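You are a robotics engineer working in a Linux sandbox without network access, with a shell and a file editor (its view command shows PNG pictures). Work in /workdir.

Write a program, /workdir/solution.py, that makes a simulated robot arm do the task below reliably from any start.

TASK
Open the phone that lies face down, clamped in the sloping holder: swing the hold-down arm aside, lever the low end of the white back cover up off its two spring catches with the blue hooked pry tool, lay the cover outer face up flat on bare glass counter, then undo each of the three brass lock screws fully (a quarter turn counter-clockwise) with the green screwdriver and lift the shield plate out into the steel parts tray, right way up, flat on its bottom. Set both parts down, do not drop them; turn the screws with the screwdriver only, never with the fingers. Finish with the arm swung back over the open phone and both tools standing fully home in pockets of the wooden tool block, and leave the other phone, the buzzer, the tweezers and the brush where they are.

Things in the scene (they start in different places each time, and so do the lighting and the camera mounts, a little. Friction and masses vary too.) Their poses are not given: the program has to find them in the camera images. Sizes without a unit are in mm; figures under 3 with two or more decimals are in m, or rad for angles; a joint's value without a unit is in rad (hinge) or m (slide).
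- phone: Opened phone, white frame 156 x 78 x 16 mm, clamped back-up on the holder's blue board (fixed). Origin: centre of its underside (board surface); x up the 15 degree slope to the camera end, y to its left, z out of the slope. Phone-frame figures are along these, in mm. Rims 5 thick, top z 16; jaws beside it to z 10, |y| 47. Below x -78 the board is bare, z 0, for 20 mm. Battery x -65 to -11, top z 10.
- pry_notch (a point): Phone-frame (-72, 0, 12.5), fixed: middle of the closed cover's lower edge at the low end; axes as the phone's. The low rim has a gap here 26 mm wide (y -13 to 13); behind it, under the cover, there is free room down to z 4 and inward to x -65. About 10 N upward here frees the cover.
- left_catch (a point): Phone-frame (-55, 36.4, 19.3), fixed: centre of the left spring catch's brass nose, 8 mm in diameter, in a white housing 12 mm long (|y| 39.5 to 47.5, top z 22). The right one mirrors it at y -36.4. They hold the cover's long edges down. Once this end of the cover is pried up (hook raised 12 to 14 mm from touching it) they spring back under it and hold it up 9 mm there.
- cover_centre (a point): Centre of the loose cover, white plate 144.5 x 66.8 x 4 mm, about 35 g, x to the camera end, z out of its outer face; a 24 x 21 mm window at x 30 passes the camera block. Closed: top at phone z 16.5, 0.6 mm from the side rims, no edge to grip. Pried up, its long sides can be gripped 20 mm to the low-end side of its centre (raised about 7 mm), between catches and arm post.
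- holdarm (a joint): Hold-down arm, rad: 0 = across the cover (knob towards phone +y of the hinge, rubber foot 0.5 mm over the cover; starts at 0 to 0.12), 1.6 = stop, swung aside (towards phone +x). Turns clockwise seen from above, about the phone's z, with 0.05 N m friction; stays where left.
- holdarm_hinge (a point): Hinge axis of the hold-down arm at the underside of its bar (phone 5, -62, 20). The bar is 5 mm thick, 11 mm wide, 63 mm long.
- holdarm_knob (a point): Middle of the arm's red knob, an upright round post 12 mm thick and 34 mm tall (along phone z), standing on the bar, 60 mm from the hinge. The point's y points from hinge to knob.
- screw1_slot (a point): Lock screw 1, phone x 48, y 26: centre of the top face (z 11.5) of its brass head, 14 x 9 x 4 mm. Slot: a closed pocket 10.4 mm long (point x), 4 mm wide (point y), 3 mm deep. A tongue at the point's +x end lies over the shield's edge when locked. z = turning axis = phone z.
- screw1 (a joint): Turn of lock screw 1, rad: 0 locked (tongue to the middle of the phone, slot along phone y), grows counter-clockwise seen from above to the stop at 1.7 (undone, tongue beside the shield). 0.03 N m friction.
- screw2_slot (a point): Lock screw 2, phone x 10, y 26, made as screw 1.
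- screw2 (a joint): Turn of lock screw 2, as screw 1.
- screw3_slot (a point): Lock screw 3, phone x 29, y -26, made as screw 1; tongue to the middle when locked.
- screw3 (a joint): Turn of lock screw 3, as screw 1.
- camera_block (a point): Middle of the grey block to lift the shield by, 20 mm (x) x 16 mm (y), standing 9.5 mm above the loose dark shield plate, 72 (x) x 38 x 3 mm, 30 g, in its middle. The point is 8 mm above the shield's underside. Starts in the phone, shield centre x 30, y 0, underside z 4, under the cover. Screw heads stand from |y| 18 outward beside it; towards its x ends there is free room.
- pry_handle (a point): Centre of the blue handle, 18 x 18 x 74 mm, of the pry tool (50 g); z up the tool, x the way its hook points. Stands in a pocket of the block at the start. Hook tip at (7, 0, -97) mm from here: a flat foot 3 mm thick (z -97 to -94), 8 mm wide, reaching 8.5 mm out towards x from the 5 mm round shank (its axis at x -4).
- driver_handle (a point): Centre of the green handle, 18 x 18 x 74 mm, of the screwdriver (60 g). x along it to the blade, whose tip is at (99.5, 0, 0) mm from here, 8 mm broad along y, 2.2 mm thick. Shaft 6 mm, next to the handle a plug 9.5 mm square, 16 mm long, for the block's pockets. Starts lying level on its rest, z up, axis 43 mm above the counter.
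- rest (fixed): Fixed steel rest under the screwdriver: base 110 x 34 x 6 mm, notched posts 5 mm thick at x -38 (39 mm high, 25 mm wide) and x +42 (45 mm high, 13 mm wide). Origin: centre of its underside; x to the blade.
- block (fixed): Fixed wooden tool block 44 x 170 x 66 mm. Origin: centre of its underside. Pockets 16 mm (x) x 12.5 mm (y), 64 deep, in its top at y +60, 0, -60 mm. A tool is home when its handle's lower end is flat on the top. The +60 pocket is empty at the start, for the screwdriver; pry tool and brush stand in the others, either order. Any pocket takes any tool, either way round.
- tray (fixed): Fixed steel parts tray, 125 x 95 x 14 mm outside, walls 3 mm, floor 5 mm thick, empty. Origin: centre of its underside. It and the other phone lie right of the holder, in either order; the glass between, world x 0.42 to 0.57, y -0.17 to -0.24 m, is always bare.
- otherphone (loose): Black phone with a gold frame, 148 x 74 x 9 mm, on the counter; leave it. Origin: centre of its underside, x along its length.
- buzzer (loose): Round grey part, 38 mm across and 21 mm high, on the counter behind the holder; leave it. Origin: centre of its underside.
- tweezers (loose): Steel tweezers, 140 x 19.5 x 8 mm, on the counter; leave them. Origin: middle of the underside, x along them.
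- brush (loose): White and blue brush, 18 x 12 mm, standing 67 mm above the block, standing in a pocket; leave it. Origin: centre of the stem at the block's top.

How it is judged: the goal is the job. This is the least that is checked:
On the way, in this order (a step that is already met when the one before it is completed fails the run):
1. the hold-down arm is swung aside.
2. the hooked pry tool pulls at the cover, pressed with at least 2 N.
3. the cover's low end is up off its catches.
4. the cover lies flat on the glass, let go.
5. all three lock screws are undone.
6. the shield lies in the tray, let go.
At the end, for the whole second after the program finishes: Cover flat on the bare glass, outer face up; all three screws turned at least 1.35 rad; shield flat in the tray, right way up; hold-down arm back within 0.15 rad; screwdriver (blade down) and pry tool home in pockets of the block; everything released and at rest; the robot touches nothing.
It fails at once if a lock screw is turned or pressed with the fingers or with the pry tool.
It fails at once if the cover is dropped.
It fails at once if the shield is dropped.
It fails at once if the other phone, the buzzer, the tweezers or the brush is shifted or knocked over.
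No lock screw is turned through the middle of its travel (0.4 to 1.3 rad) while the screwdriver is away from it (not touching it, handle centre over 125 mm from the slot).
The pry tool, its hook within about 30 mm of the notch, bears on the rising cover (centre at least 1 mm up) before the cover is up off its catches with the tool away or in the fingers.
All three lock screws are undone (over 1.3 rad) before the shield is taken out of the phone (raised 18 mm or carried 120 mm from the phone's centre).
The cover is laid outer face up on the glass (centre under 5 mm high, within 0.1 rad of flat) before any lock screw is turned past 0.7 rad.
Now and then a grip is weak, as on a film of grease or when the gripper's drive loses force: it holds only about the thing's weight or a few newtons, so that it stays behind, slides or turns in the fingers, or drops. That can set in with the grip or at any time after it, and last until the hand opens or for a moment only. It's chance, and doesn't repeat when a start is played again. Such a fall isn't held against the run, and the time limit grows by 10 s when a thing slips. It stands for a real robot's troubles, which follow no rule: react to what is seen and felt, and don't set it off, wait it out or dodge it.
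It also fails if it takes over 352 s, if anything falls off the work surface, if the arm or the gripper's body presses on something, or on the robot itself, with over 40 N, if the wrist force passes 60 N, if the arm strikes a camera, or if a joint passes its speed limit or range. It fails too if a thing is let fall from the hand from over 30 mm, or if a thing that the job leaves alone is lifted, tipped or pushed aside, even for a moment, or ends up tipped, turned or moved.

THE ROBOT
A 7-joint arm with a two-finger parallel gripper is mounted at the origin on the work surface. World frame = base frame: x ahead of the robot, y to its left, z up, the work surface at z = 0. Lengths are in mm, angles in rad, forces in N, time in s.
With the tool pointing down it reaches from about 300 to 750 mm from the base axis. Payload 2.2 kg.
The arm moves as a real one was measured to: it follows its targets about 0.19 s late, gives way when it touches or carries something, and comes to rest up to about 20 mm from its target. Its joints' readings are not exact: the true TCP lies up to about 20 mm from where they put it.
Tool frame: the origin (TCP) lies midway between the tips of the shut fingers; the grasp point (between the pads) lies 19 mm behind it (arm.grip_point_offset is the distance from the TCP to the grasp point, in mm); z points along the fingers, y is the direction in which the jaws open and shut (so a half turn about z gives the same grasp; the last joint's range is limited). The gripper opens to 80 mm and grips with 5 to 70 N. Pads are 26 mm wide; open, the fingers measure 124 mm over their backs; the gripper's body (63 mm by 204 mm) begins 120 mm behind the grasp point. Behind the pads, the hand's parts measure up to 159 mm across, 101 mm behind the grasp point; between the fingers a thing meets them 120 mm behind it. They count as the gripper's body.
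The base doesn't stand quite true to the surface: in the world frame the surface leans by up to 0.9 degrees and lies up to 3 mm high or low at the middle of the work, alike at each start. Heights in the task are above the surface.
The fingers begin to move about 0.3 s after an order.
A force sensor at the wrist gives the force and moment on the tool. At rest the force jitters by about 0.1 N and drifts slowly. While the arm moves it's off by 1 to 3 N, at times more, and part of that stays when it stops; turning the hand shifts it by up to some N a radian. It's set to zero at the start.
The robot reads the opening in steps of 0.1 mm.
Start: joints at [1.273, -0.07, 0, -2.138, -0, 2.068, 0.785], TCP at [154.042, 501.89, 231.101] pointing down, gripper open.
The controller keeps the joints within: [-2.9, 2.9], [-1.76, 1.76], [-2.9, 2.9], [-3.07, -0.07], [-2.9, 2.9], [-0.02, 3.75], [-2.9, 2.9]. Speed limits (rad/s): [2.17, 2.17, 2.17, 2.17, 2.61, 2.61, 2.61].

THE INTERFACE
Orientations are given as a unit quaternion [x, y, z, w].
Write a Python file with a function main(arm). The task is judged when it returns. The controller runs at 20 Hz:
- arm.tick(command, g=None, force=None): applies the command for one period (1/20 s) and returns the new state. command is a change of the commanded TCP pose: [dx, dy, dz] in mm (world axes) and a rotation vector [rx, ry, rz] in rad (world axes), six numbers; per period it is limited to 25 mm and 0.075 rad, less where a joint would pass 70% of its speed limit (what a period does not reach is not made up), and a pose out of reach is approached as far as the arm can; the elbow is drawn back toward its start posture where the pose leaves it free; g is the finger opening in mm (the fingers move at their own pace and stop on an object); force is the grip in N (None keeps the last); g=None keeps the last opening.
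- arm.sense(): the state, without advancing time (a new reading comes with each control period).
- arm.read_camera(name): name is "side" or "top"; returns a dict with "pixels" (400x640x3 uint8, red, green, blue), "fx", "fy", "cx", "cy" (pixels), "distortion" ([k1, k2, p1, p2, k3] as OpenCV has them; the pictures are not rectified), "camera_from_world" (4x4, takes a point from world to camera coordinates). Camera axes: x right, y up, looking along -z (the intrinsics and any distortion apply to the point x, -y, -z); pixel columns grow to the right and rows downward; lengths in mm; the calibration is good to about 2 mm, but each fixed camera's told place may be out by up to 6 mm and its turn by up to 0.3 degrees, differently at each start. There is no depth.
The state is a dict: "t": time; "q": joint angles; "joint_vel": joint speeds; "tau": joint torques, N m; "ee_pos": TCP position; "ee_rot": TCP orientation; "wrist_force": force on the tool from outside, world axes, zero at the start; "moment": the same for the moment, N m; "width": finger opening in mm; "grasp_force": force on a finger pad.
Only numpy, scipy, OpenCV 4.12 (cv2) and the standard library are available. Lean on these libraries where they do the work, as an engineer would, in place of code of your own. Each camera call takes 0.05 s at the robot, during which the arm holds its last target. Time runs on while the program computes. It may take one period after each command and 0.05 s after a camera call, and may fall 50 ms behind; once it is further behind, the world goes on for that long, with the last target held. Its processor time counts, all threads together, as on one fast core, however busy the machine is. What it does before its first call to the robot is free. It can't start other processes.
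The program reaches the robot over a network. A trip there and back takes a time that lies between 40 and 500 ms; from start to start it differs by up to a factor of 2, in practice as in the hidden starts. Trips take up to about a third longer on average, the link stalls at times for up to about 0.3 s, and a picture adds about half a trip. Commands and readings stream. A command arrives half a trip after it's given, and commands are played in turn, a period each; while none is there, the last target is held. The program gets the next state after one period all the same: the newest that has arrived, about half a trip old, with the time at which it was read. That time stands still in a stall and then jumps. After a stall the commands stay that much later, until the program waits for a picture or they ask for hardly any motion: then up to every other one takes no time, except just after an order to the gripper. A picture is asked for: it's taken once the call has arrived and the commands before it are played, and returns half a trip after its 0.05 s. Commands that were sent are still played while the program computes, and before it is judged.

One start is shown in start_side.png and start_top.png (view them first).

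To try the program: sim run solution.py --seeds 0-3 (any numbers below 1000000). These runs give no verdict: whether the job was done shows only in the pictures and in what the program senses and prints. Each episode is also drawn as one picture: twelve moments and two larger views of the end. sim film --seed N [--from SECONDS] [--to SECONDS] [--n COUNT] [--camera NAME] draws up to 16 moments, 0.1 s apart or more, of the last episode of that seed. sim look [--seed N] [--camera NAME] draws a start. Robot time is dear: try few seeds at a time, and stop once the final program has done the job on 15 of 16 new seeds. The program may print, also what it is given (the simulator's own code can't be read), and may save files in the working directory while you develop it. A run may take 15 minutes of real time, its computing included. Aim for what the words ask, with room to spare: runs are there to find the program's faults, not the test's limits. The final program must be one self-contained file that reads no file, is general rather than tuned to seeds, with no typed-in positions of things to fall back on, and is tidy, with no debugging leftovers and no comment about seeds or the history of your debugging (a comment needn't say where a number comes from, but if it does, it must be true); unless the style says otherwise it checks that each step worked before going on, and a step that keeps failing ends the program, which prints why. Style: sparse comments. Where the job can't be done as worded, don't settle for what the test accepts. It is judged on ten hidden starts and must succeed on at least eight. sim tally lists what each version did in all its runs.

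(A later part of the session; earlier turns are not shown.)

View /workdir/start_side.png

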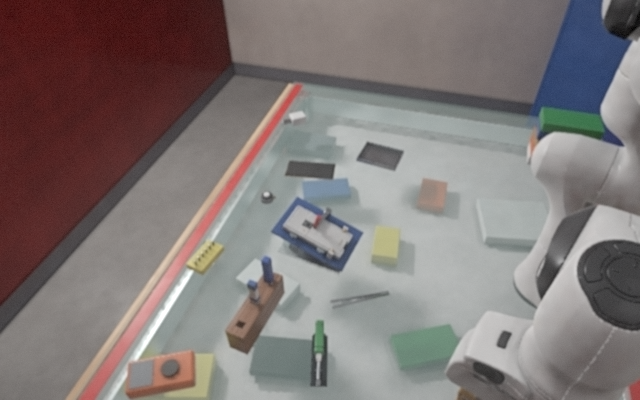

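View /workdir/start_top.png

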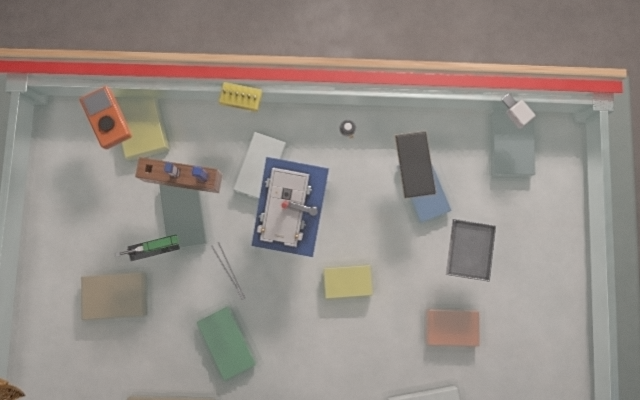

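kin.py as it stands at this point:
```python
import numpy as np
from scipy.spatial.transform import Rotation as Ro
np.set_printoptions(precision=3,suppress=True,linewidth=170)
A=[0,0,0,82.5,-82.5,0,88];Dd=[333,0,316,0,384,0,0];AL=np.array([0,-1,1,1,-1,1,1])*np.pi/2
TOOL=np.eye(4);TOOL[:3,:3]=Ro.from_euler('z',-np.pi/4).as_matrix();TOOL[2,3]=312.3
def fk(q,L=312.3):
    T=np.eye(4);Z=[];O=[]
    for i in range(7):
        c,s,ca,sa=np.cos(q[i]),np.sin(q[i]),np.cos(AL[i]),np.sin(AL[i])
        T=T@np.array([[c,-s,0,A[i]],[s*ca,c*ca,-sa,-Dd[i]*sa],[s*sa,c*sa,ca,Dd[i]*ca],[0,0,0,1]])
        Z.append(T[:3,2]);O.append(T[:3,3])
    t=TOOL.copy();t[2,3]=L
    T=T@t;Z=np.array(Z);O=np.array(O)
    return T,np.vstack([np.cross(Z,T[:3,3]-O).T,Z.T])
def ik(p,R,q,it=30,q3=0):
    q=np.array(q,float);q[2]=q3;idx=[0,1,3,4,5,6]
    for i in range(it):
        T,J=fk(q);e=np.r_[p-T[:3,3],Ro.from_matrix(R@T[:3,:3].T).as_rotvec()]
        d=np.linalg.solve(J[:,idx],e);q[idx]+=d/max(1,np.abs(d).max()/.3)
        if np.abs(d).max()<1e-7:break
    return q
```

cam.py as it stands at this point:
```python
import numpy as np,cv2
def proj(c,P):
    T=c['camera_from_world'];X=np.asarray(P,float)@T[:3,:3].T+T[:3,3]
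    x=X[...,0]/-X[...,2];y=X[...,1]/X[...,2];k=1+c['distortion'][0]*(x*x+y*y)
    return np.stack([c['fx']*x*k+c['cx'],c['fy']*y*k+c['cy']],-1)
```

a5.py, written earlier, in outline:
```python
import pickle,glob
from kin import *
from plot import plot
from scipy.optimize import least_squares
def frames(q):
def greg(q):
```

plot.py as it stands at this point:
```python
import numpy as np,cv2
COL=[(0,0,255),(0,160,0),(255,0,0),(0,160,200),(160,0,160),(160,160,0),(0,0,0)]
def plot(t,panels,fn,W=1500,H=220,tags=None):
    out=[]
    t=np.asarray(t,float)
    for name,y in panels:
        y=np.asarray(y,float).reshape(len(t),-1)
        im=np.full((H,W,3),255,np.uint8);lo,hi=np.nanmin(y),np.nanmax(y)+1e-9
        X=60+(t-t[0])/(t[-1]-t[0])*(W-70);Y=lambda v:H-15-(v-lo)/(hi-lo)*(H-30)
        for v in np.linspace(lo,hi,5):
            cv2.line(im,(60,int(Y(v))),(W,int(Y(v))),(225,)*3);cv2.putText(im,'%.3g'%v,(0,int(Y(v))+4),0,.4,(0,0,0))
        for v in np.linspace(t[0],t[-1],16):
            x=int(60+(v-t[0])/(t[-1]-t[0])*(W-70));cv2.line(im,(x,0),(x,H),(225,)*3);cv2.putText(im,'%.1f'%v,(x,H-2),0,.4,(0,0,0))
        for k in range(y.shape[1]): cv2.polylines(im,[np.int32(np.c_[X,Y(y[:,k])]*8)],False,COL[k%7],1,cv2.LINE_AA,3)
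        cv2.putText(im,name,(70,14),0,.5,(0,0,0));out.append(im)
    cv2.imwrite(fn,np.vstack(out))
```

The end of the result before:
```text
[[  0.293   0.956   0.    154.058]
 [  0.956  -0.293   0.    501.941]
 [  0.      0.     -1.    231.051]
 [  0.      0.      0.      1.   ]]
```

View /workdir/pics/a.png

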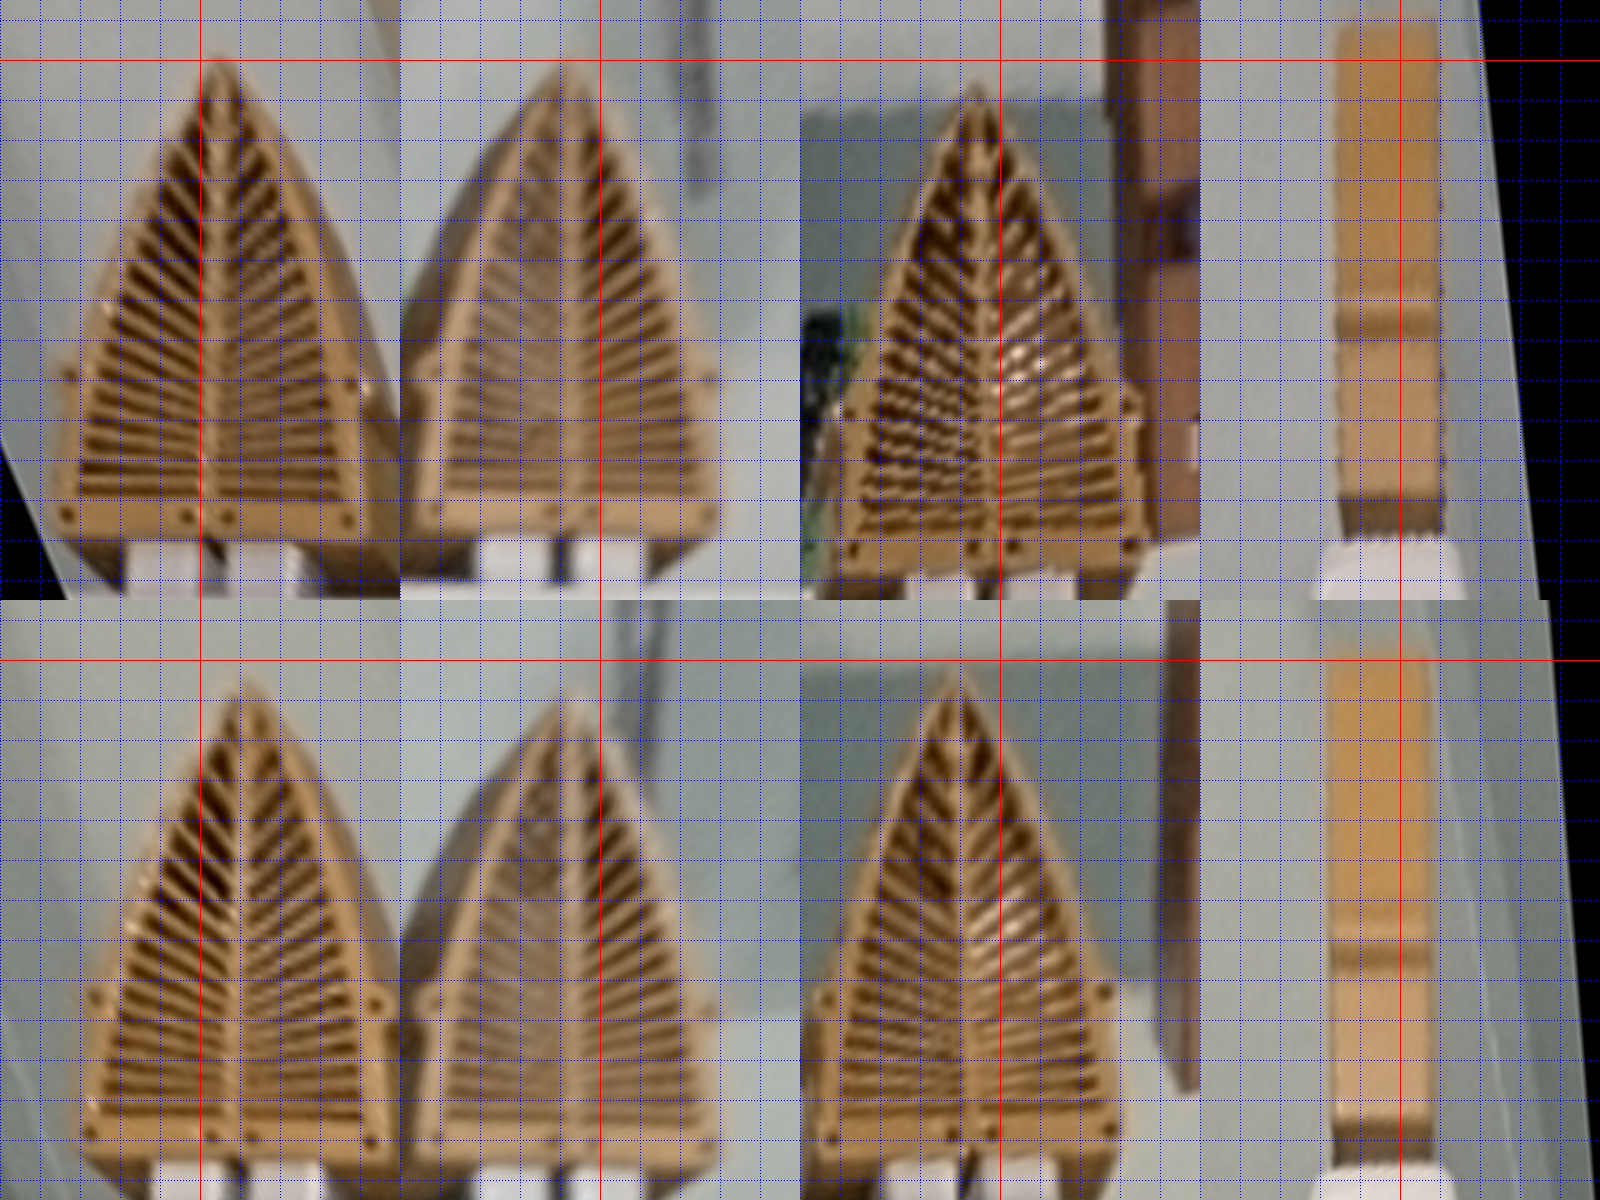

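```bash
cd /workdir; cat > cal.py <<'E'
import pickle,cv2,sys
from kin import *
from cam import proj
from a5 import greg
from scipy.optimize import least_squares
from scipy.ndimage import map_coordinates,gaussian_filter1d
gw=np.load('d/gw.npy')
PZ=np.array([0,-10,-20,-35,-50,-70,-95,-118.]);PW=np.array([1.5,7.5,13,20,25.5,31.5,36.5,38])
def verts(sh):
    w=PW+np.r_[sh[:6],0,0]
    return np.array([[sx*(13+sh[6]),sy*w[i],PZ[i]+sh[7]*(i==0)] for i in range(len(PZ)) for sx in(-1,1) for sy in(-1,1)])
def camx(c,d):
    T=c['camera_from_world'];D=np.eye(4);D[:3,:3]=Ro.from_rotvec(d[3:6]).as_matrix();D[:3,3]=d[:3]
    o=dict(c,camera_from_world=D@T)
    if len(d)>6:o['fx']=c['fx']*(1+d[6]);o['fy']=c['fy']*(1+d[6]);o['distortion']=c['distortion']+np.r_[d[7],0,0,0,0]
    return o
def hidden(P,C,lo,hi):
    d=C-P;a=(lo-P)/d;b=(hi-P)/d
    return np.minimum(a,b).max(1).clip(0)<np.maximum(a,b).min(1)
def measure(c,T,sh,reach):
    V=verts(sh);W=V@T[:3,:3].T+T[:3,3];u=proj(c,W);h=cv2.convexHull(u.astype('f4'),returnPoints=False)[:,0]
    C=np.linalg.inv(c['camera_from_world'])[:3,3];Cl=T[:3,:3].T@(C-T[:3,3]);o=[]
    for a,b in zip(h,np.roll(h,-1)):
        if min(V[a,2],V[b,2])<-71:continue
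        d=u[b]-u[a];L=np.linalg.norm(d);n=np.array([d[1],-d[0]])/L
        if n@(u[a]-u.mean(0))<0:n=-n
        k=int(L/2+.5)
        for s in (np.arange(k)+.5)/max(k,1):o.append([a,b,s,*n])
    o=np.array(o);a,b,s,n=o[:,0].astype(int),o[:,1].astype(int),o[:,2:3],o[:,3:]
    P=V[a]*(1-s)+V[b]*s;u=proj(c,P@T[:3,:3].T+T[:3,3])
    ok=~hidden(P,Cl,np.array([-40,-110,-215]),np.array([40,110,-134]))&~hidden(P,Cl,np.array([-55,-55,-460]),np.array([55,55,-200]))
    im=c['pixels'].astype('f4');f=im[...,0]-im[...,2]
    r=np.arange(-reach-3,reach+3.01,.25);S=u[:,None]+r[:,None]*n[:,None]
    pr=map_coordinates(f,[S[...,1],S[...,0]],order=1,mode='nearest');g=-gaussian_filter1d(pr,2.5,order=1)*4
    i=g[:,12:-12].argmax(1)+12;k=np.arange(len(i));y0,y1,y2=g[k,i-1],g[k,i],g[k,i+1]
    off=r[i]+.25*.5*(y0-y2)/(y0-2*y1+y2-1e-9)
    ok&=(y1>5)&(y1>=y0)&(y1>=y2)&(pr[k,i+12]<16)&(pr[k,i+12]>-22)&(u[:,0]>4)&(u[:,0]<635)&(u[:,1]>4)&(u[:,1]<395)
    return a[ok],b[ok],s[ok],n[ok],(u+off[:,None]*n)[ok]
def fkx(q,k,tg):
    q=q+k[:7]+k[7:14]*tg
    T=np.eye(4)
    for i in range(7):
        al=AL[i]+k[14+i];a=A[i]+k[21+i];d=Dd[i]+k[28+i]
        c,s,ca,sa=np.cos(q[i]),np.sin(q[i]),np.cos(al),np.sin(al)
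        T=T@np.array([[c,-s,0,a],[s*ca,c*ca,-sa,-d*sa],[s*sa,c*sa,ca,d*ca],[0,0,0,1]])
    return T@TOOL
def run(files,per=False,ks=None,draw=False,init=None):
    views=[]
    for si,f in enumerate(files):
        log,pics=pickle.load(open(f,'rb'))
        for i,p in enumerate(pics):
            if p['s']['width']<2:
                for ci,n in enumerate(('top','side')):views.append(dict(si=si,ci=ci,c=p[n],q=p['s']['q'],i=i-1,tg=greg(p['s']['q'])@gw))
    S=len(files);sig=np.r_[[1.]*8,ks,np.tile([4,4,4,.003,.003,.003],2*S),[.003,.005]*2,np.full(7*S,.01 if per else 0)]
    fr=np.flatnonzero(sig>0)
    def un(z):
        x=np.zeros(len(sig));x[fr]=z*sig[fr];return x[:8],x[8:43],x[43:43+12*S].reshape(S,2,6),x[43+12*S:47+12*S].reshape(2,2),x[47+12*S:].reshape(S,7)
    def pose(v,X): return camx(v['c'],np.r_[X[2][v['si'],v['ci']],X[3][v['ci']]]),fkx(v['q']+X[4][v['si']],X[1],v['tg'])
    def rv(v,X,V):
        c,T=pose(v,X);a,b,s,n,u=v['m'];return ((proj(c,(V[a]*(1-s)+V[b]*s)@T[:3,:3].T+T[:3,3])-u)*n).sum(1)
    z=np.zeros(len(fr))
    for reach,sc in((8,3),(5,1.5),(3,.6),(2,.4),(2,.3)):
        X=un(z)
        for v in views:c,T=pose(v,X);v['m']=measure(c,T,X[0],reach)
        use=[v for v in views if len(v['m'][0])>=15]
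        def f(z):
            X=un(z);V=verts(X[0]);return np.concatenate([rv(v,X,V) for v in use])
        r=f(z);J=np.stack([(f(z+1e-3*e)-r)/1e-3 for e in np.eye(len(z))],1);dz=np.zeros(len(z))
        for it in range(10):
            w=1/(1+((r+J@dz)/sc)**2)/(3*sc)**2;H=J.T@(w[:,None]*J)+np.eye(len(z));dz=-np.linalg.solve(H,J.T@(w*r)+z)
        z=z+dz
    X=un(z);r=f(z);print('mad',np.median(np.abs(r))*1.48,len(r),len(use));sd=un(np.sqrt(np.diag(np.linalg.inv(H))))
    print('shape',X[0],'\noff',X[1][:7]*1e3,'+-',sd[1][:7]*1e3,'\nflex',X[1][7:14]*1e3,'+-',sd[1][7:14]*1e3,'\nal',X[1][14:21]*1e3,'\na',X[1][21:28],'\nd',X[1][28:],'\ncam',X[2].reshape(S,12)*np.tile([1,1,1,1e3,1e3,1e3],2),'\nintr',X[3].ravel()*1e3,'\nper',X[4]*1e3)
    V=verts(X[0]);o=[]
    for v in use:
        rr=rv(v,X,V);n=v['m'][3];w=np.abs(rr)<1.2;sh=np.linalg.solve(n[w].T@n[w]+np.eye(2),n[w].T@rr[w]);o.append([v['i'],v['ci'],v['si'],len(rr),*sh])
    o=np.array(o);print('view shift rms px',o[:,4:].std(0))
    if draw:
        for k in sorted(set(map(tuple,o[:,:2]))):print(k,o[(o[:,:2]==k).all(1)][:,3:].ravel())
    return X
if __name__=='__main__':
    F=['d/e2_%d.pkl'%i for i in(2,3,4)]
    k=np.r_[0,[.02]*6,np.zeros(28)]
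    run(F,False,k,True);run(F,True,k)
    k=np.r_[0,[.02]*6,0,[3e-4]*6,np.zeros(21)];run(F,False,k)
    k=np.r_[0,[.02]*6,0,[3e-4]*6,0,[.003]*6,0,[1]*6,0,[1]*6];run(F,False,k)
E
time python3 cal.py
```

```text
Traceback (most recent call last):
  File "/workdir/cal.py", line 84, in <module>
    run(F,False,k,True);run(F,True,k)
    ~~~^^^^^^^^^^^^^^^^
  File "/workdir/cal.py", line 64, in run
    for v in views:c,T=pose(v,X);v['m']=measure(c,T,X[0],reach)
                                        ~~~~~~~^^^^^^^^^^^^^^^^
  File "/workdir/cal.py", line 29, in measure
    o=np.array(o);a,b,s,n=o[:,0].astype(int),o[:,1].astype(int),o[:,2:3],o[:,3:]
                          ~^^^^^
IndexError: too many indices for array: array is 1-dimensional, but 2 were indexed

real	0m0.819s
user	0m1.243s
sys	0m0.115s
```

```bash
cd /workdir; sed -i 's/o=np.array(o);a,b,s,n/o=np.array(o).reshape(-1,5);a,b,s,n/' cal.py; time python3 cal.py
```

```text
mad 0.3762216217707623 2000 69
shape [ 0.466 -0.103  0.52   0.699  0.935  0.878 -0.83  -0.289] 
off [ 0.     5.399  5.365 -3.75  31.487 -9.457  8.231] +- [0.    0.853 1.158 1.084 0.865 1.144 6.29 ] 
flex [0. 0. 0. 0. 0. 0. 0.] +- [0. 0. 0. 0. 0. 0. 0.] 
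al [0. 0. 0. 0. 0. 0. 0.] 
a [0. 0. 0. 0. 0. 0. 0.] 
d [0. 0. 0. 0. 0. 0. 0.] 
cam [[ 0.11   4.613  2.199  2.034  0.887  0.499 -4.815 -2.123  0.131 -0.53   3.914 -0.563]
 [ 2.114  1.747  2.444 -0.349 -1.072  0.242 -1.751 -1.729  3.601  3.564 -1.609 -0.667]
 [ 0.074 -0.618 -2.832 -2.732 -0.376 -3.969  0.374 -0.23  -4.78  -2.896  0.544  2.93 ]] 
intr [ 0.396  3.891 -1.281  0.34 ] 
per [[0. 0. 0. 0. 0. 0. 0.]
 [0. 0. 0. 0. 0. 0. 0.]
 [0. 0. 0. 0. 0. 0. 0.]]
view shift rms px [0.263 0.269]
(np.float64(0.0), np.float64(0.0)) [50.     0.45  -0.243 37.     0.385 -0.111 33.     0.361 -0.042]
(np.float64(0.0), np.float64(1.0)) [44.    -0.192  0.12  44.    -0.039  0.119 46.     0.181  0.365]
(np.float64(1.0), np.float64(0.0)) [49.     0.063 -0.123 37.    -0.186  0.048 35.    -0.267  0.096]
(np.float64(1.0), np.float64(1.0)) [50.    -0.262 -0.161 54.    -0.201 -0.165 47.     0.08  -0.212]
(np.float64(4.0), np.float64(0.0)) [32.    -0.02   0.054 32.     0.056 -0.075 32.    -0.056  0.042]
(np.float64(4.0), np.float64(1.0)) [22.    -0.195 -0.086 18.    -0.155 -0.064 21.     0.089 -0.077]
(np.float64(5.0), np.float64(0.0)) [15.    -0.06   0.645]
(np.float64(5.0), np.float64(1.0)) [17.     0.23   0.547]
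(np.float64(6.0), np.float64(0.0)) [17.     0.191 -0.538]
(np.float64(6.0), np.float64(1.0)) [42.     0.059 -0.12  44.    -0.036 -0.009 40.    -0.097 -0.314]
(np.float64(7.0), np.float64(1.0)) [34.     0.114 -0.181 31.     0.299  0.103]
(np.float64(8.0), np.float64(1.0)) [26.     0.103  0.151 27.    -0.158 -0.257]
(np.float64(9.0), np.float64(1.0)) [28.     0.527  0.477 27.     0.344  0.343]
(np.float64(10.0), np.float64(0.0)) [25.    -0.225 -0.52  25.    -0.29  -0.58  23.    -0.345 -0.446]
(np.float64(11.0), np.float64(1.0)) [17.    -0.    -0.011 18.     0.083  0.335]
(np.float64(13.0), np.float64(1.0)) [27.    -0.074  0.088 28.    -0.006  0.01  22.     0.026 -0.325]
(np.float64(15.0), np.float64(1.0)) [27.    -0.45  -0.027 26.    -0.456 -0.119 17.     0.018 -0.232]
(np.float64(16.0), np.float64(1.0)) [23.    -0.362  0.644]
(np.float64(18.0), np.float64(0.0)) [28.     0.127 -0.064 27.    -0.024 -0.024 27.     0.267 -0.139]
(np.float64(19.0), np.float64(1.0)) [31.     0.377  0.002 31.     0.314 -0.143 29.     0.348 -0.067]
(np.float64(21.0), np.float64(1.0)) [20.    -0.007 -0.318 19.    -0.268 -0.153 16.    -0.2   -0.271]
(np.float64(22.0), np.float64(1.0)) [15.    -0.353  0.484 22.    -0.13   0.383]
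(np.float64(23.0), np.float64(1.0)) [16.    -0.341 -0.075 16.    -0.245  0.088 16.    -0.053 -0.074]
(np.float64(24.0), np.float64(0.0)) [21.     0.098  0.208 16.     0.125  0.247]
(np.float64(25.0), np.float64(1.0)) [38.     0.023  0.115 30.    -0.036  0.41  32.    -0.112  0.314]
(np.float64(26.0), np.float64(0.0)) [29.     0.059  0.128 29.     0.251  0.148 23.     0.228  0.072]
(np.float64(26.0), np.float64(1.0)) [22.     0.373 -0.335 18.     0.944  0.564]
(np.float64(27.0), np.float64(0.0)) [37.    -0.312  0.056 42.    -0.365 -0.025 41.    -0.394 -0.068]
mad 0.38561314930545626 1983 68
shape [ 0.401 -0.169  0.535  0.706  0.909  0.865 -0.811 -0.369] 
off [ 0.     6.037  8.175 -2.987 29.192 -8.894  5.665] +- [0.    5.664 6.306 5.653 5.608 5.652 8.148] 
flex [0. 0. 0. 0. 0. 0. 0.] +- [0. 0. 0. 0. 0. 0. 0.] 
al [0. 0. 0. 0. 0. 0. 0.] 
a [0. 0. 0. 0. 0. 0. 0.] 
d [0. 0. 0. 0. 0. 0. 0.] 
cam [[ 0.326  4.286  1.042  1.785  0.602 -0.424 -5.086 -1.463 -0.816 -1.193  3.068 -0.601]
 [ 2.06   1.27   0.492 -0.654 -0.951  0.451 -0.984 -1.69   2.635  2.664 -1.582  0.431]
 [ 0.094 -0.052  0.479 -1.734 -0.115 -2.99   0.41   0.114 -2.276 -1.583  1.844  2.308]] 
intr [ 0.666  3.489 -0.844  0.439] 
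per [[-1.317 -0.163 -0.892  0.469  2.238 -0.141  1.14 ]
 [-4.974  0.491  1.128  1.921  3.643 -0.929 -2.788]
 [-4.22   1.182  1.808 -3.136  1.417 -1.153  3.065]]
view shift rms px [0.253 0.249]
mad 0.36805766950849034 1982 68
shape [ 0.449 -0.172  0.524  0.701  0.9    0.839 -0.776 -0.247] 
off [ 0.     3.878  5.593 -6.574 32.197 -9.54   8.437] +- [0.    1.462 1.183 3.064 1.089 1.301 6.484] 
flex [ 0.    -0.075 -0.073  0.129  0.016 -0.097  0.   ] +- [0.    0.042 0.066 0.157 0.291 0.278 0.3  ] 
al [0. 0. 0. 0. 0. 0. 0.] 
a [0. 0. 0. 0. 0. 0. 0.] 
d [0. 0. 0. 0. 0. 0. 0.] 
cam [[ 0.391  4.769  2.222  2.358  1.036  0.954 -4.941 -2.16   0.627  0.082  3.861 -0.924]
 [ 2.232  1.924  2.368 -0.068 -1.08   0.748 -1.403 -1.914  3.714  4.335 -1.205 -1.45 ]
 [ 0.271 -0.467 -2.647 -2.393 -0.297 -3.443  0.212 -0.148 -4.338 -2.464  0.471  2.528]] 
intr [ 0.788  3.147 -0.871  0.432] 
per [[0. 0. 0. 0. 0. 0. 0.]
 [0. 0. 0. 0. 0. 0. 0.]
 [0. 0. 0. 0. 0. 0. 0.]]
view shift rms px [0.251 0.257]
mad 0.3414916282017525 1964 67
shape [ 0.437 -0.366  0.381  0.625  0.827  0.828 -0.789 -0.503] 
off [  0.      1.461   6.538  -5.946  29.653 -11.093   6.328] +- [0.    2.663 2.402 3.819 2.418 2.876 6.975] 
flex [ 0.    -0.101 -0.137  0.022  0.003 -0.076  0.   ] +- [0.    0.065 0.143 0.178 0.293 0.285 0.3  ] 
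al [0.    0.316 1.366 0.978 1.806 0.744 1.031] 
a [ 0.     0.058 -0.329  0.337 -0.039  0.566  0.945] 
d [ 0.     0.437 -0.156  0.004  0.786 -0.426  0.249] 
cam [[ 0.156  4.688  2.37   2.4    0.606  1.142 -4.456 -1.296  0.308  0.119  3.993 -1.022]
 [ 2.093  1.68   2.578  0.087 -1.361  0.934 -1.424 -1.216  3.551  4.605 -1.66  -1.062]
 [ 0.093 -0.667 -2.612 -2.251 -0.572 -3.143  0.429  0.641 -4.513 -2.304  0.299  2.506]] 
intr [ 1.078  1.984 -1.151  0.428] 
per [[0. 0. 0. 0. 0. 0. 0.]
 [0. 0. 0. 0. 0. 0. 0.]
 [0. 0. 0. 0. 0. 0. 0.]]
view shift rms px [0.218 0.232]

real	0m14.035s
user	0m20.864s
sys	0m0.252s
```

```bash
cd /workdir; mkdir -p src; cat > src/a_robot.py <<'E'
"""Open the clamped phone: pry off its cover, undo the lock screws, lift the shield out."""
from collections import deque

import cv2
import numpy as np
from scipy.ndimage import gaussian_filter1d, map_coordinates
from scipy.spatial.transform import Rotation

DT = 0.05
EX, EY, EZ = np.eye(3)
PI = np.pi


class Failed(Exception):
    pass


# ---------------------------------------------------------------- geometry

def pose(p=(0, 0, 0), rotvec=(0, 0, 0)):
    T = np.eye(4)
    T[:3, :3] = cv2.Rodrigues(np.asarray(rotvec, float))[0]
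    T[:3, 3] = p
    return T


def at(x=0, y=0, z=0, yaw=0):
    return pose((x, y, z), (0, 0, yaw))


def turn(axis, angle):
    return pose(rotvec=axis * angle)


def shifted(T, d):
    return pose(d) @ T


def apply(T, P):
    return np.asarray(P, float) @ T[:3, :3].T + T[:3, 3]


def twist(A, B):
    """Translation and rotation vector, in world axes, that take pose B to pose A."""
    turned = Rotation.from_matrix(A[:3, :3] @ B[:3, :3].T).as_rotvec()
    return np.r_[A[:3, 3] - B[:3, 3], turned]


def moved(T, d):
    out = pose(rotvec=d[3:]) @ T
    out[:3, 3] = T[:3, 3] + d[:3]
    return out


inv, norm = np.linalg.inv, np.linalg.norm
DOWN = turn(EX, PI)


# ---------------------------------------------------------------- the arm

LINKS = list(zip([0, 0, 0, 82.5, -82.5, 0, 88], [333, 0, 316, 0, 384, 0, 0],
                 np.array([0, -1, 1, 1, -1, 1, 1]) * PI / 2))
TCP = at(z=312.3, yaw=-PI / 4)
FLANGE_TO_TCP = 205.3
START_Q = np.array([1.273, -0.07, 0, -2.138, 0, 2.068, 0.785])
METRES = np.array([1e-3, 1e-3, 1e-3, 1, 1, 1])

# Measured on this arm: reading offsets, controller gains, joint friction.
JOINT_OFFSET = np.array([0, 5.4, 5.4, -3.8, 31.5, -9.5, 8.2]) * 1e-3
JOINT_K, TOOL_K = np.diag([40., 30, 50, 25, 35, 25, 10]), np.diag([400.] * 3 + [15] * 3)
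JOINT_D, TOOL_D = np.diag([4., 6, 5, 5, 3, 2, 1]), np.diag([37.] * 3 + [2] * 3)
FRICTION = np.array([0.75, 1.13, 0.71, 0.95, 0.70, 0.84, 0.43])
TORQUE_BIAS = np.array([-0.25, -0.9, -0.11, 0, 0, 0, 0])
ELBOW_PULL = 0.04


def kinematics(q):
    """TCP pose and Jacobian (m, rad) for joint angles q."""
    T, axes, origins = np.eye(4), np.empty((7, 3)), np.empty((7, 3))
    for i, (a, d, alpha) in enumerate(LINKS):
        c, s, ca, sa = np.cos(q[i]), np.sin(q[i]), np.cos(alpha), np.sin(alpha)
        T = T @ [[c, -s, 0, a], [s * ca, c * ca, -sa, -d * sa], [s * sa, c * sa, ca, d * ca], [0, 0, 0, 1]]
        axes[i], origins[i] = T[:3, 2], T[:3, 3]
    T = T @ TCP
    return T, np.vstack([np.cross(axes, T[:3, 3] - origins).T * 1e-3, axes.T])


def true_kinematics(q):
    return kinematics(q + JOINT_OFFSET)


def self_motion(J):
    n = np.linalg.svd(J)[2][-1]
    return n if n[2] > 0 else -n


def reach(q, T, model):
    for _ in range(3):
        now, J = model(q)
        q = q + np.linalg.pinv(J) @ (twist(T, now) * METRES)
    return q


class Servo:
    """Makes the soft arm follow a true TCP pose by offsetting its target against friction and lag.

    It keeps a copy of the controller's joint target, as only changes of that can be commanded.
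    """

    def __init__(self, arm):
        self.arm = arm
        self.command = START_Q.copy()
        self.state = arm.sense()
        self.reference = np.array(self.state['q'])
        self.history = deque([self.reference] * 12, 12)
        self.trim = np.zeros(7)
        self.load = 0.0
        self.opening, self.squeeze = None, None
        self.wrenches = deque(maxlen=8)
        self.zero = np.zeros(6)
        self.read(self.state)
        self.target = self.pose

    def read(self, state):
        self.fresh = state['t'] > self.state['t']
        self.state = state
        self.pose = true_kinematics(np.array(state['q']))[0]
        if self.fresh or not self.wrenches:
            self.wrenches.append(np.r_[state['wrist_force'], state['moment']])

    def step(self, target=None, trim=False):
        if target is not None:
            self.target = target
        T, J = true_kinematics(self.reference)
        n = self_motion(J)
        advance = reach(self.reference, self.target, true_kinematics) - self.reference

        # The link's delay varies, so compare with the closest recent reference.
        errors = np.array(self.history)[:-3] - self.state['q']
        error = errors[np.argmin(norm(errors, axis=1))]
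        elbow = n * (n @ error)
        error = error - elbow
        self.reference = self.reference - 0.2 * elbow
        self.history = deque(np.array(self.history) - 0.2 * elbow, 12)

        Jf = J.copy()
        Jf[:3] += np.cross(T[:3, 2], J[3:].T).T * FLANGE_TO_TCP * 1e-3
        K, D = JOINT_K + Jf.T @ TOOL_K @ Jf, JOINT_D + Jf.T @ TOOL_D @ Jf
        if trim and self.fresh:
            self.trim = np.clip(self.trim + 0.06 * K @ error, -0.6, 0.6)
        self.trim *= np.exp(-2 * norm(advance))

        # The elbow can't be commanded: find the self-motion that agrees with its target.
        sent, Jc = kinematics(self.command)
        nc = self_motion(Jc)
        drifted = self.command - nc * nc[2] * ELBOW_PULL * self.command[2]
        wish, creep = advance + 0.2 * error, 6e-5
        knees = (np.array([[-creep], [creep]]) - wish) / np.where(np.abs(n) < 1e-6, 1e-6, n)
        swings = np.unique(np.clip(np.r_[knees.ravel(), -1, 1], -0.05, 0.05))

        def joint_target(swing):
            v = advance + np.multiply.outer(swing, n)
            slip = np.clip((v + 0.2 * error) / creep, -1, 1)
            torque = 0.93 * FRICTION * slip + v @ D / DT + TORQUE_BIAS + self.trim + J[2] * self.load
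            return self.reference + v + torque @ inv(K)

        swing = np.interp(0, np.maximum.accumulate((joint_target(swings) - drifted) @ nc), swings)
        change = joint_target(swing) - drifted
        d = twist(kinematics(drifted + change)[0], sent)
        d /= max(1, norm(d[:3]) / 23, norm(d[3:]) / 0.07, np.abs(change).max() / 0.06)
        self.command = reach(drifted, moved(sent, d), kinematics)
        self.reference = self.reference + advance + n * swing
        self.history.append(self.reference)
        self.read(self.arm.tick(d, self.opening, self.squeeze))
E
cat > src/t1.py <<'E'

import pickle,os
def main(arm):
    r=Servo(arm);log=[];pics=[];tag=['']
    def step(T=None,trim=False):
        r.step(T,trim);log.append(dict(r.state,qc=r.command,qr=r.reference,T=r.target,P=r.pose,trim=r.trim.copy(),tag=tag[0]))
    def move(T,v=250,w=.9):
        A=r.target;d=twist(T,A);dur=max(.5,1.5*norm(d[:3])/v,1.5*norm(d[3:])/w,np.sqrt(6*norm(d[:3])/500))
        for u in np.linspace(0,1,int(dur/DT)+1)[1:]: step(moved(A,d*u*u*(3-2*u)))
    def wait(n,trim=True):
        for i in range(n):step(None,trim)
    def snap():
        a=arm.read_camera('top');b=arm.read_camera('side');wait(1);pics.append(dict(s=r.state,top=a,side=b))
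    def touch():
        tag[0]='touch';f0=np.mean(r.wrenches,0)
        for i in range(100):
            step(shifted(r.target,-EZ*.6))
            if r.state['wrist_force'][2]-f0[2]>2:break
        wait(10,False);print('touch',r.pose[:3,3].round(2),(np.mean(r.wrenches,0)-f0).round(2),r.target[:3,3].round(2));tag[0]='lift'
        move(shifted(r.target,EZ*15));tag[0]=''
    snap();r.opening=0
    H=lambda x,y,z,yaw,tx=0,ty=0:pose((x,y,z),(tx,ty,0))@at(yaw=yaw)@DOWN
    move(H(430,330,150,1.57,.78));wait(25);snap()
    move(H(520,330,220,.8,0,-.2));move(H(590,330,200,0,0,-.78));wait(25);snap()
    move(H(590,260,200,1.57));wait(25);snap()
    move(H(560,40,190,0,0,-.26));move(H(560,40,190,-1.57,0,-.26));wait(25);snap()
    T0=r.target;tag[0]='fine'
    for d in [(2,0,0),(0,0,0),(0,2,0),(0,0,0),(0,0,-15),(0,0,0),(20,-20,0)]:
        move(shifted(T0,d));wait(18)
    move(r.target@at(yaw=-1.9),w=.7);wait(20);tag[0]=''
    for x,y,yaw in[(430,-180,0),(560,-190,1.57),(380,-300,0),(350,-50,0),(680,160,0),(330,380,1.57)]:
        move(H(x,y,150,yaw));move(H(x,y,25,yaw));wait(16);snap();touch();move(H(x,y,170,yaw))
    pickle.dump((log,pics),open('d/t1.pkl','wb'))
E
cat src/a_robot.py src/t1.py > t.py; sim run t.py --seeds 5
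cat > b1.py <<'E'
import pickle,sys
from t import *
from plot import plot
log,pics=pickle.load(open(sys.argv[1],'rb'));G=lambda k:np.array([l[k] for l in log])
t=G('t');T=G('T');P=G('P');d=int(sys.argv[2])
e=np.array([twist(P[i],T[max(i-d,0)]) for i in range(len(t))])
plot(t,[('err',e[:,:3].clip(-4,4)),('rot',e[:,3:].clip(-.02,.02)),('q',G('q')),('qc-q',(G('qc')[np.maximum(np.arange(len(t))-d,0)]-G('q')).clip(-.1,.1)),('trim',G('trim'))],'pics/p0.png')
m=G('tag')=='fine'
if m.any():plot(t[m],[('err',e[m,:3].clip(-3,3)),('p',(P[m,:3,3]-T[m][0,:3,3]).clip(-3,3)),('rot',e[m,3:].clip(-.01,.01)),('trim',G('trim')[m])],'pics/p1.png')
E
python3 b1.py d/t1.pkl 5
```

View /workdir/pics/p0.png

View /workdir/pics/p1.png

```text
seed 5: ran (93.61 s)
  peaks (forces smoothed over 0.04 s; joint_speed as a share of its limit): {'wrist_N': 6.53, 'joint_speed': 0.63}
  printed:
    touch [ 430.04 -180.33    0.97] [-1.52  0.78  3.01  0.18  0.43  0.01] [ 430.  -180.    -2.6]
    touch [ 559.57 -188.78    1.72] [-1.26  0.72  2.73  0.25  0.39 -0.  ] [ 5.6e+02 -1.9e+02 -2.0e-01]
    touch [ 3.7982e+02 -3.0030e+02  1.5000e-01] [-0.97  0.94  2.75  0.26  0.34  0.01] [ 380.  -300.    -3.2]
    touch [349.97 -51.32   1.41] [-1.85  0.7   3.37  0.15  0.53 -0.01] [350.  -50.   -2.6]
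    touch [680.08 158.54   4.98] [-0.56 -1.06  2.54 -0.34  0.14 -0.  ] [680.  160.    2.8]
    touch [329.82 379.91   4.68] [-1.17 -1.2   3.84 -0.36  0.35 -0.01] [330. 380.   1.]
seed 5 drawn, picture: /workdir/pics/film_20_5.png
1 run
```

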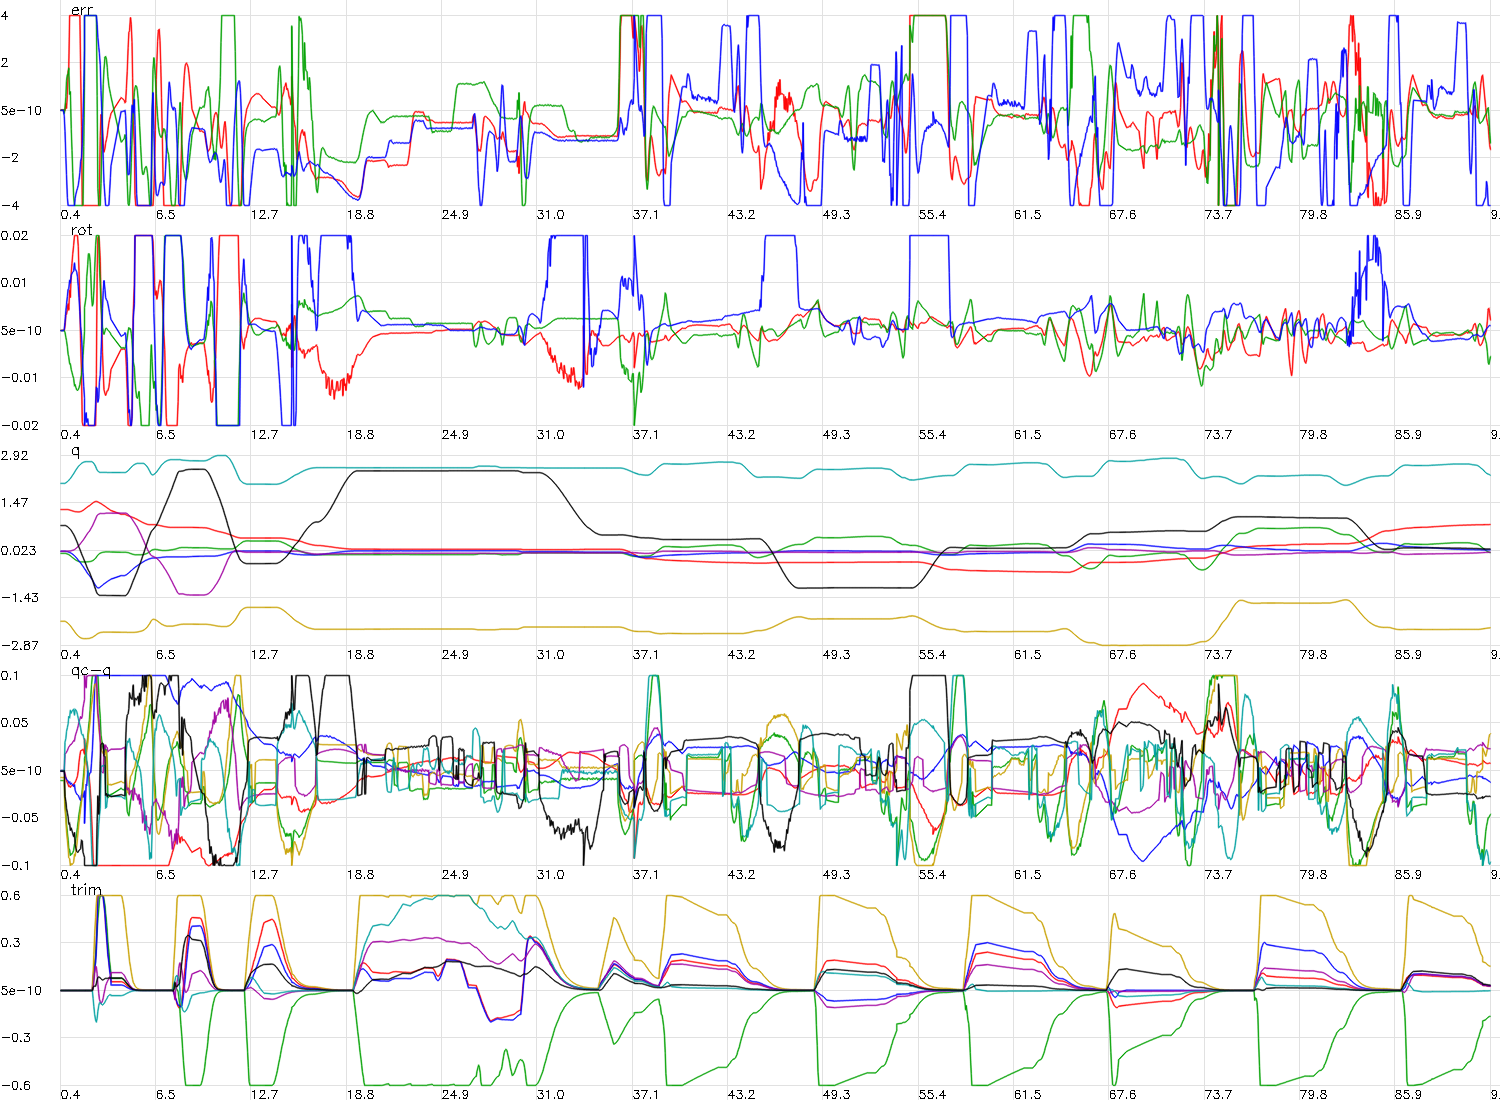

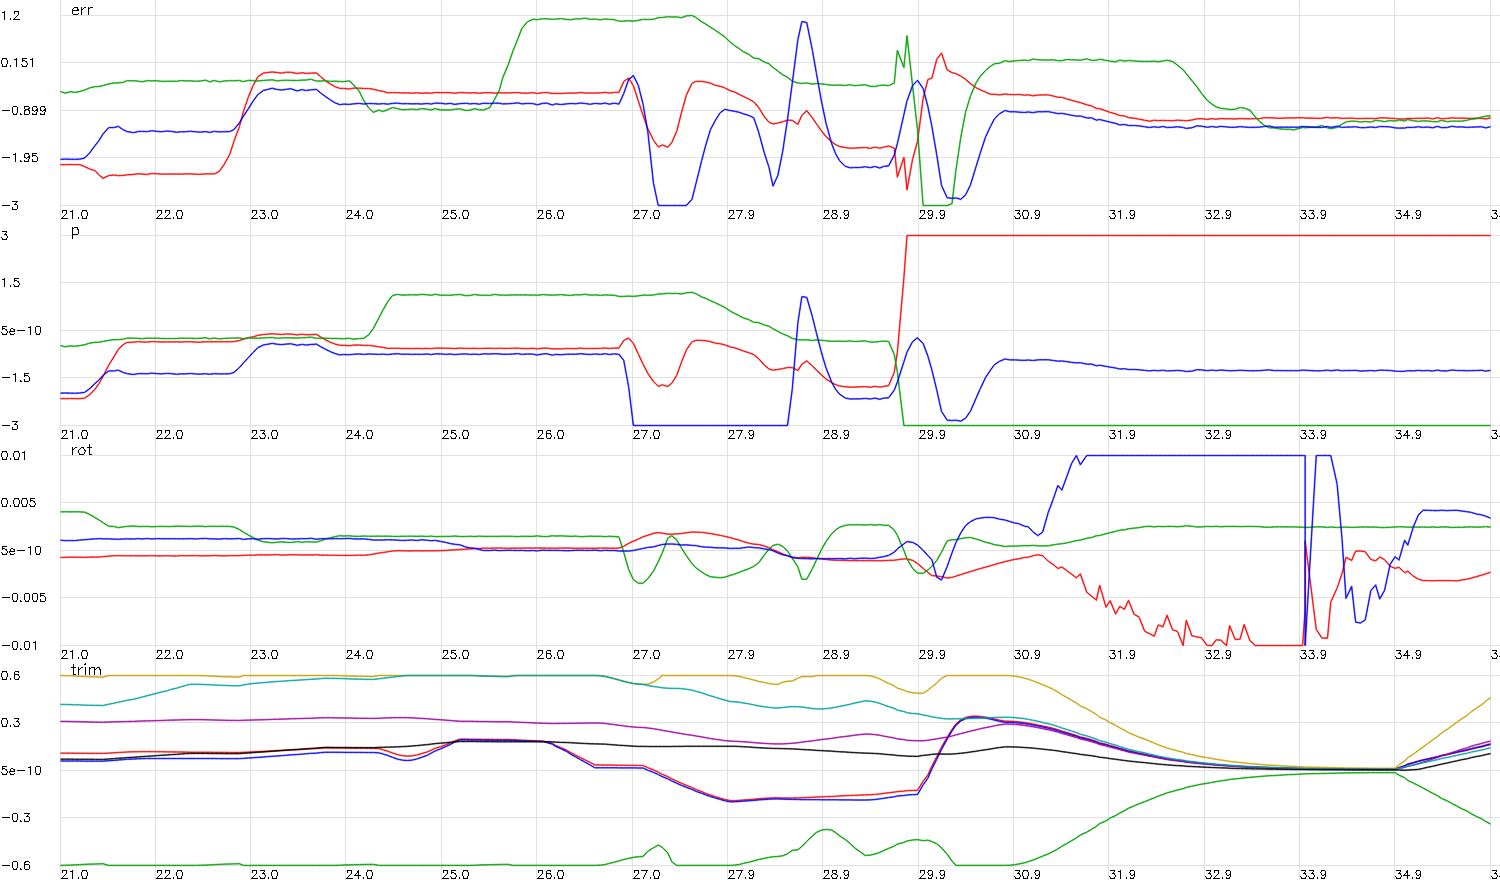

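```bash
cd /workdir; cat > b2.py <<'E'
import pickle,sys
from t import *
from plot import plot
from a5 import greg
gw=np.load('d/gw.npy');np.set_printoptions(precision=3,suppress=True,linewidth=170)
log,pics=pickle.load(open('d/t1.pkl','rb'));G=lambda k:np.array([l[k] for l in log])
t=G('t');q=G('q');v=G('joint_vel');tau=G('tau');qc=G('qc')
def KD(q):
    T,J=kinematics(q);J[:3]+=np.cross(T[:3,2],J[3:].T).T*.2053
    return JOINT_K+J.T@TOOL_K@J,JOINT_D+J.T@TOOL_D@J
est=[]
for i in range(len(t)):
    K,D=KD(q[i]);est.append(q[i]+np.linalg.solve(K,tau[i]-greg(q[i])@gw+D@v[i]))
est=np.array(est)
if __name__=='__main__':
    d=np.array([twist(kinematics(a)[0],kinematics(b)[0]) for a,b in zip(est[5:],qc[:-5])])
    Ts=[kinematics(x)[0] for x in np.r_[[START_Q],qc]];cm=[twist(a,b) for a,b in zip(Ts[1:],Ts)]
    pickle.dump((cm,est),open('d/cm.pkl','wb'))
    plot(t[5:],[('pos',d[:,:3].clip(-15,15)),('rot',d[:,3:].clip(-.04,.04)),('q3',np.c_[est[5:,2],qc[:-5,2]]),('dq3',est[5:,2]-qc[:-5,2]),('q',q[5:])],'pics/p0.png')
E
python3 b2.py
```

View /workdir/pics/p0.png

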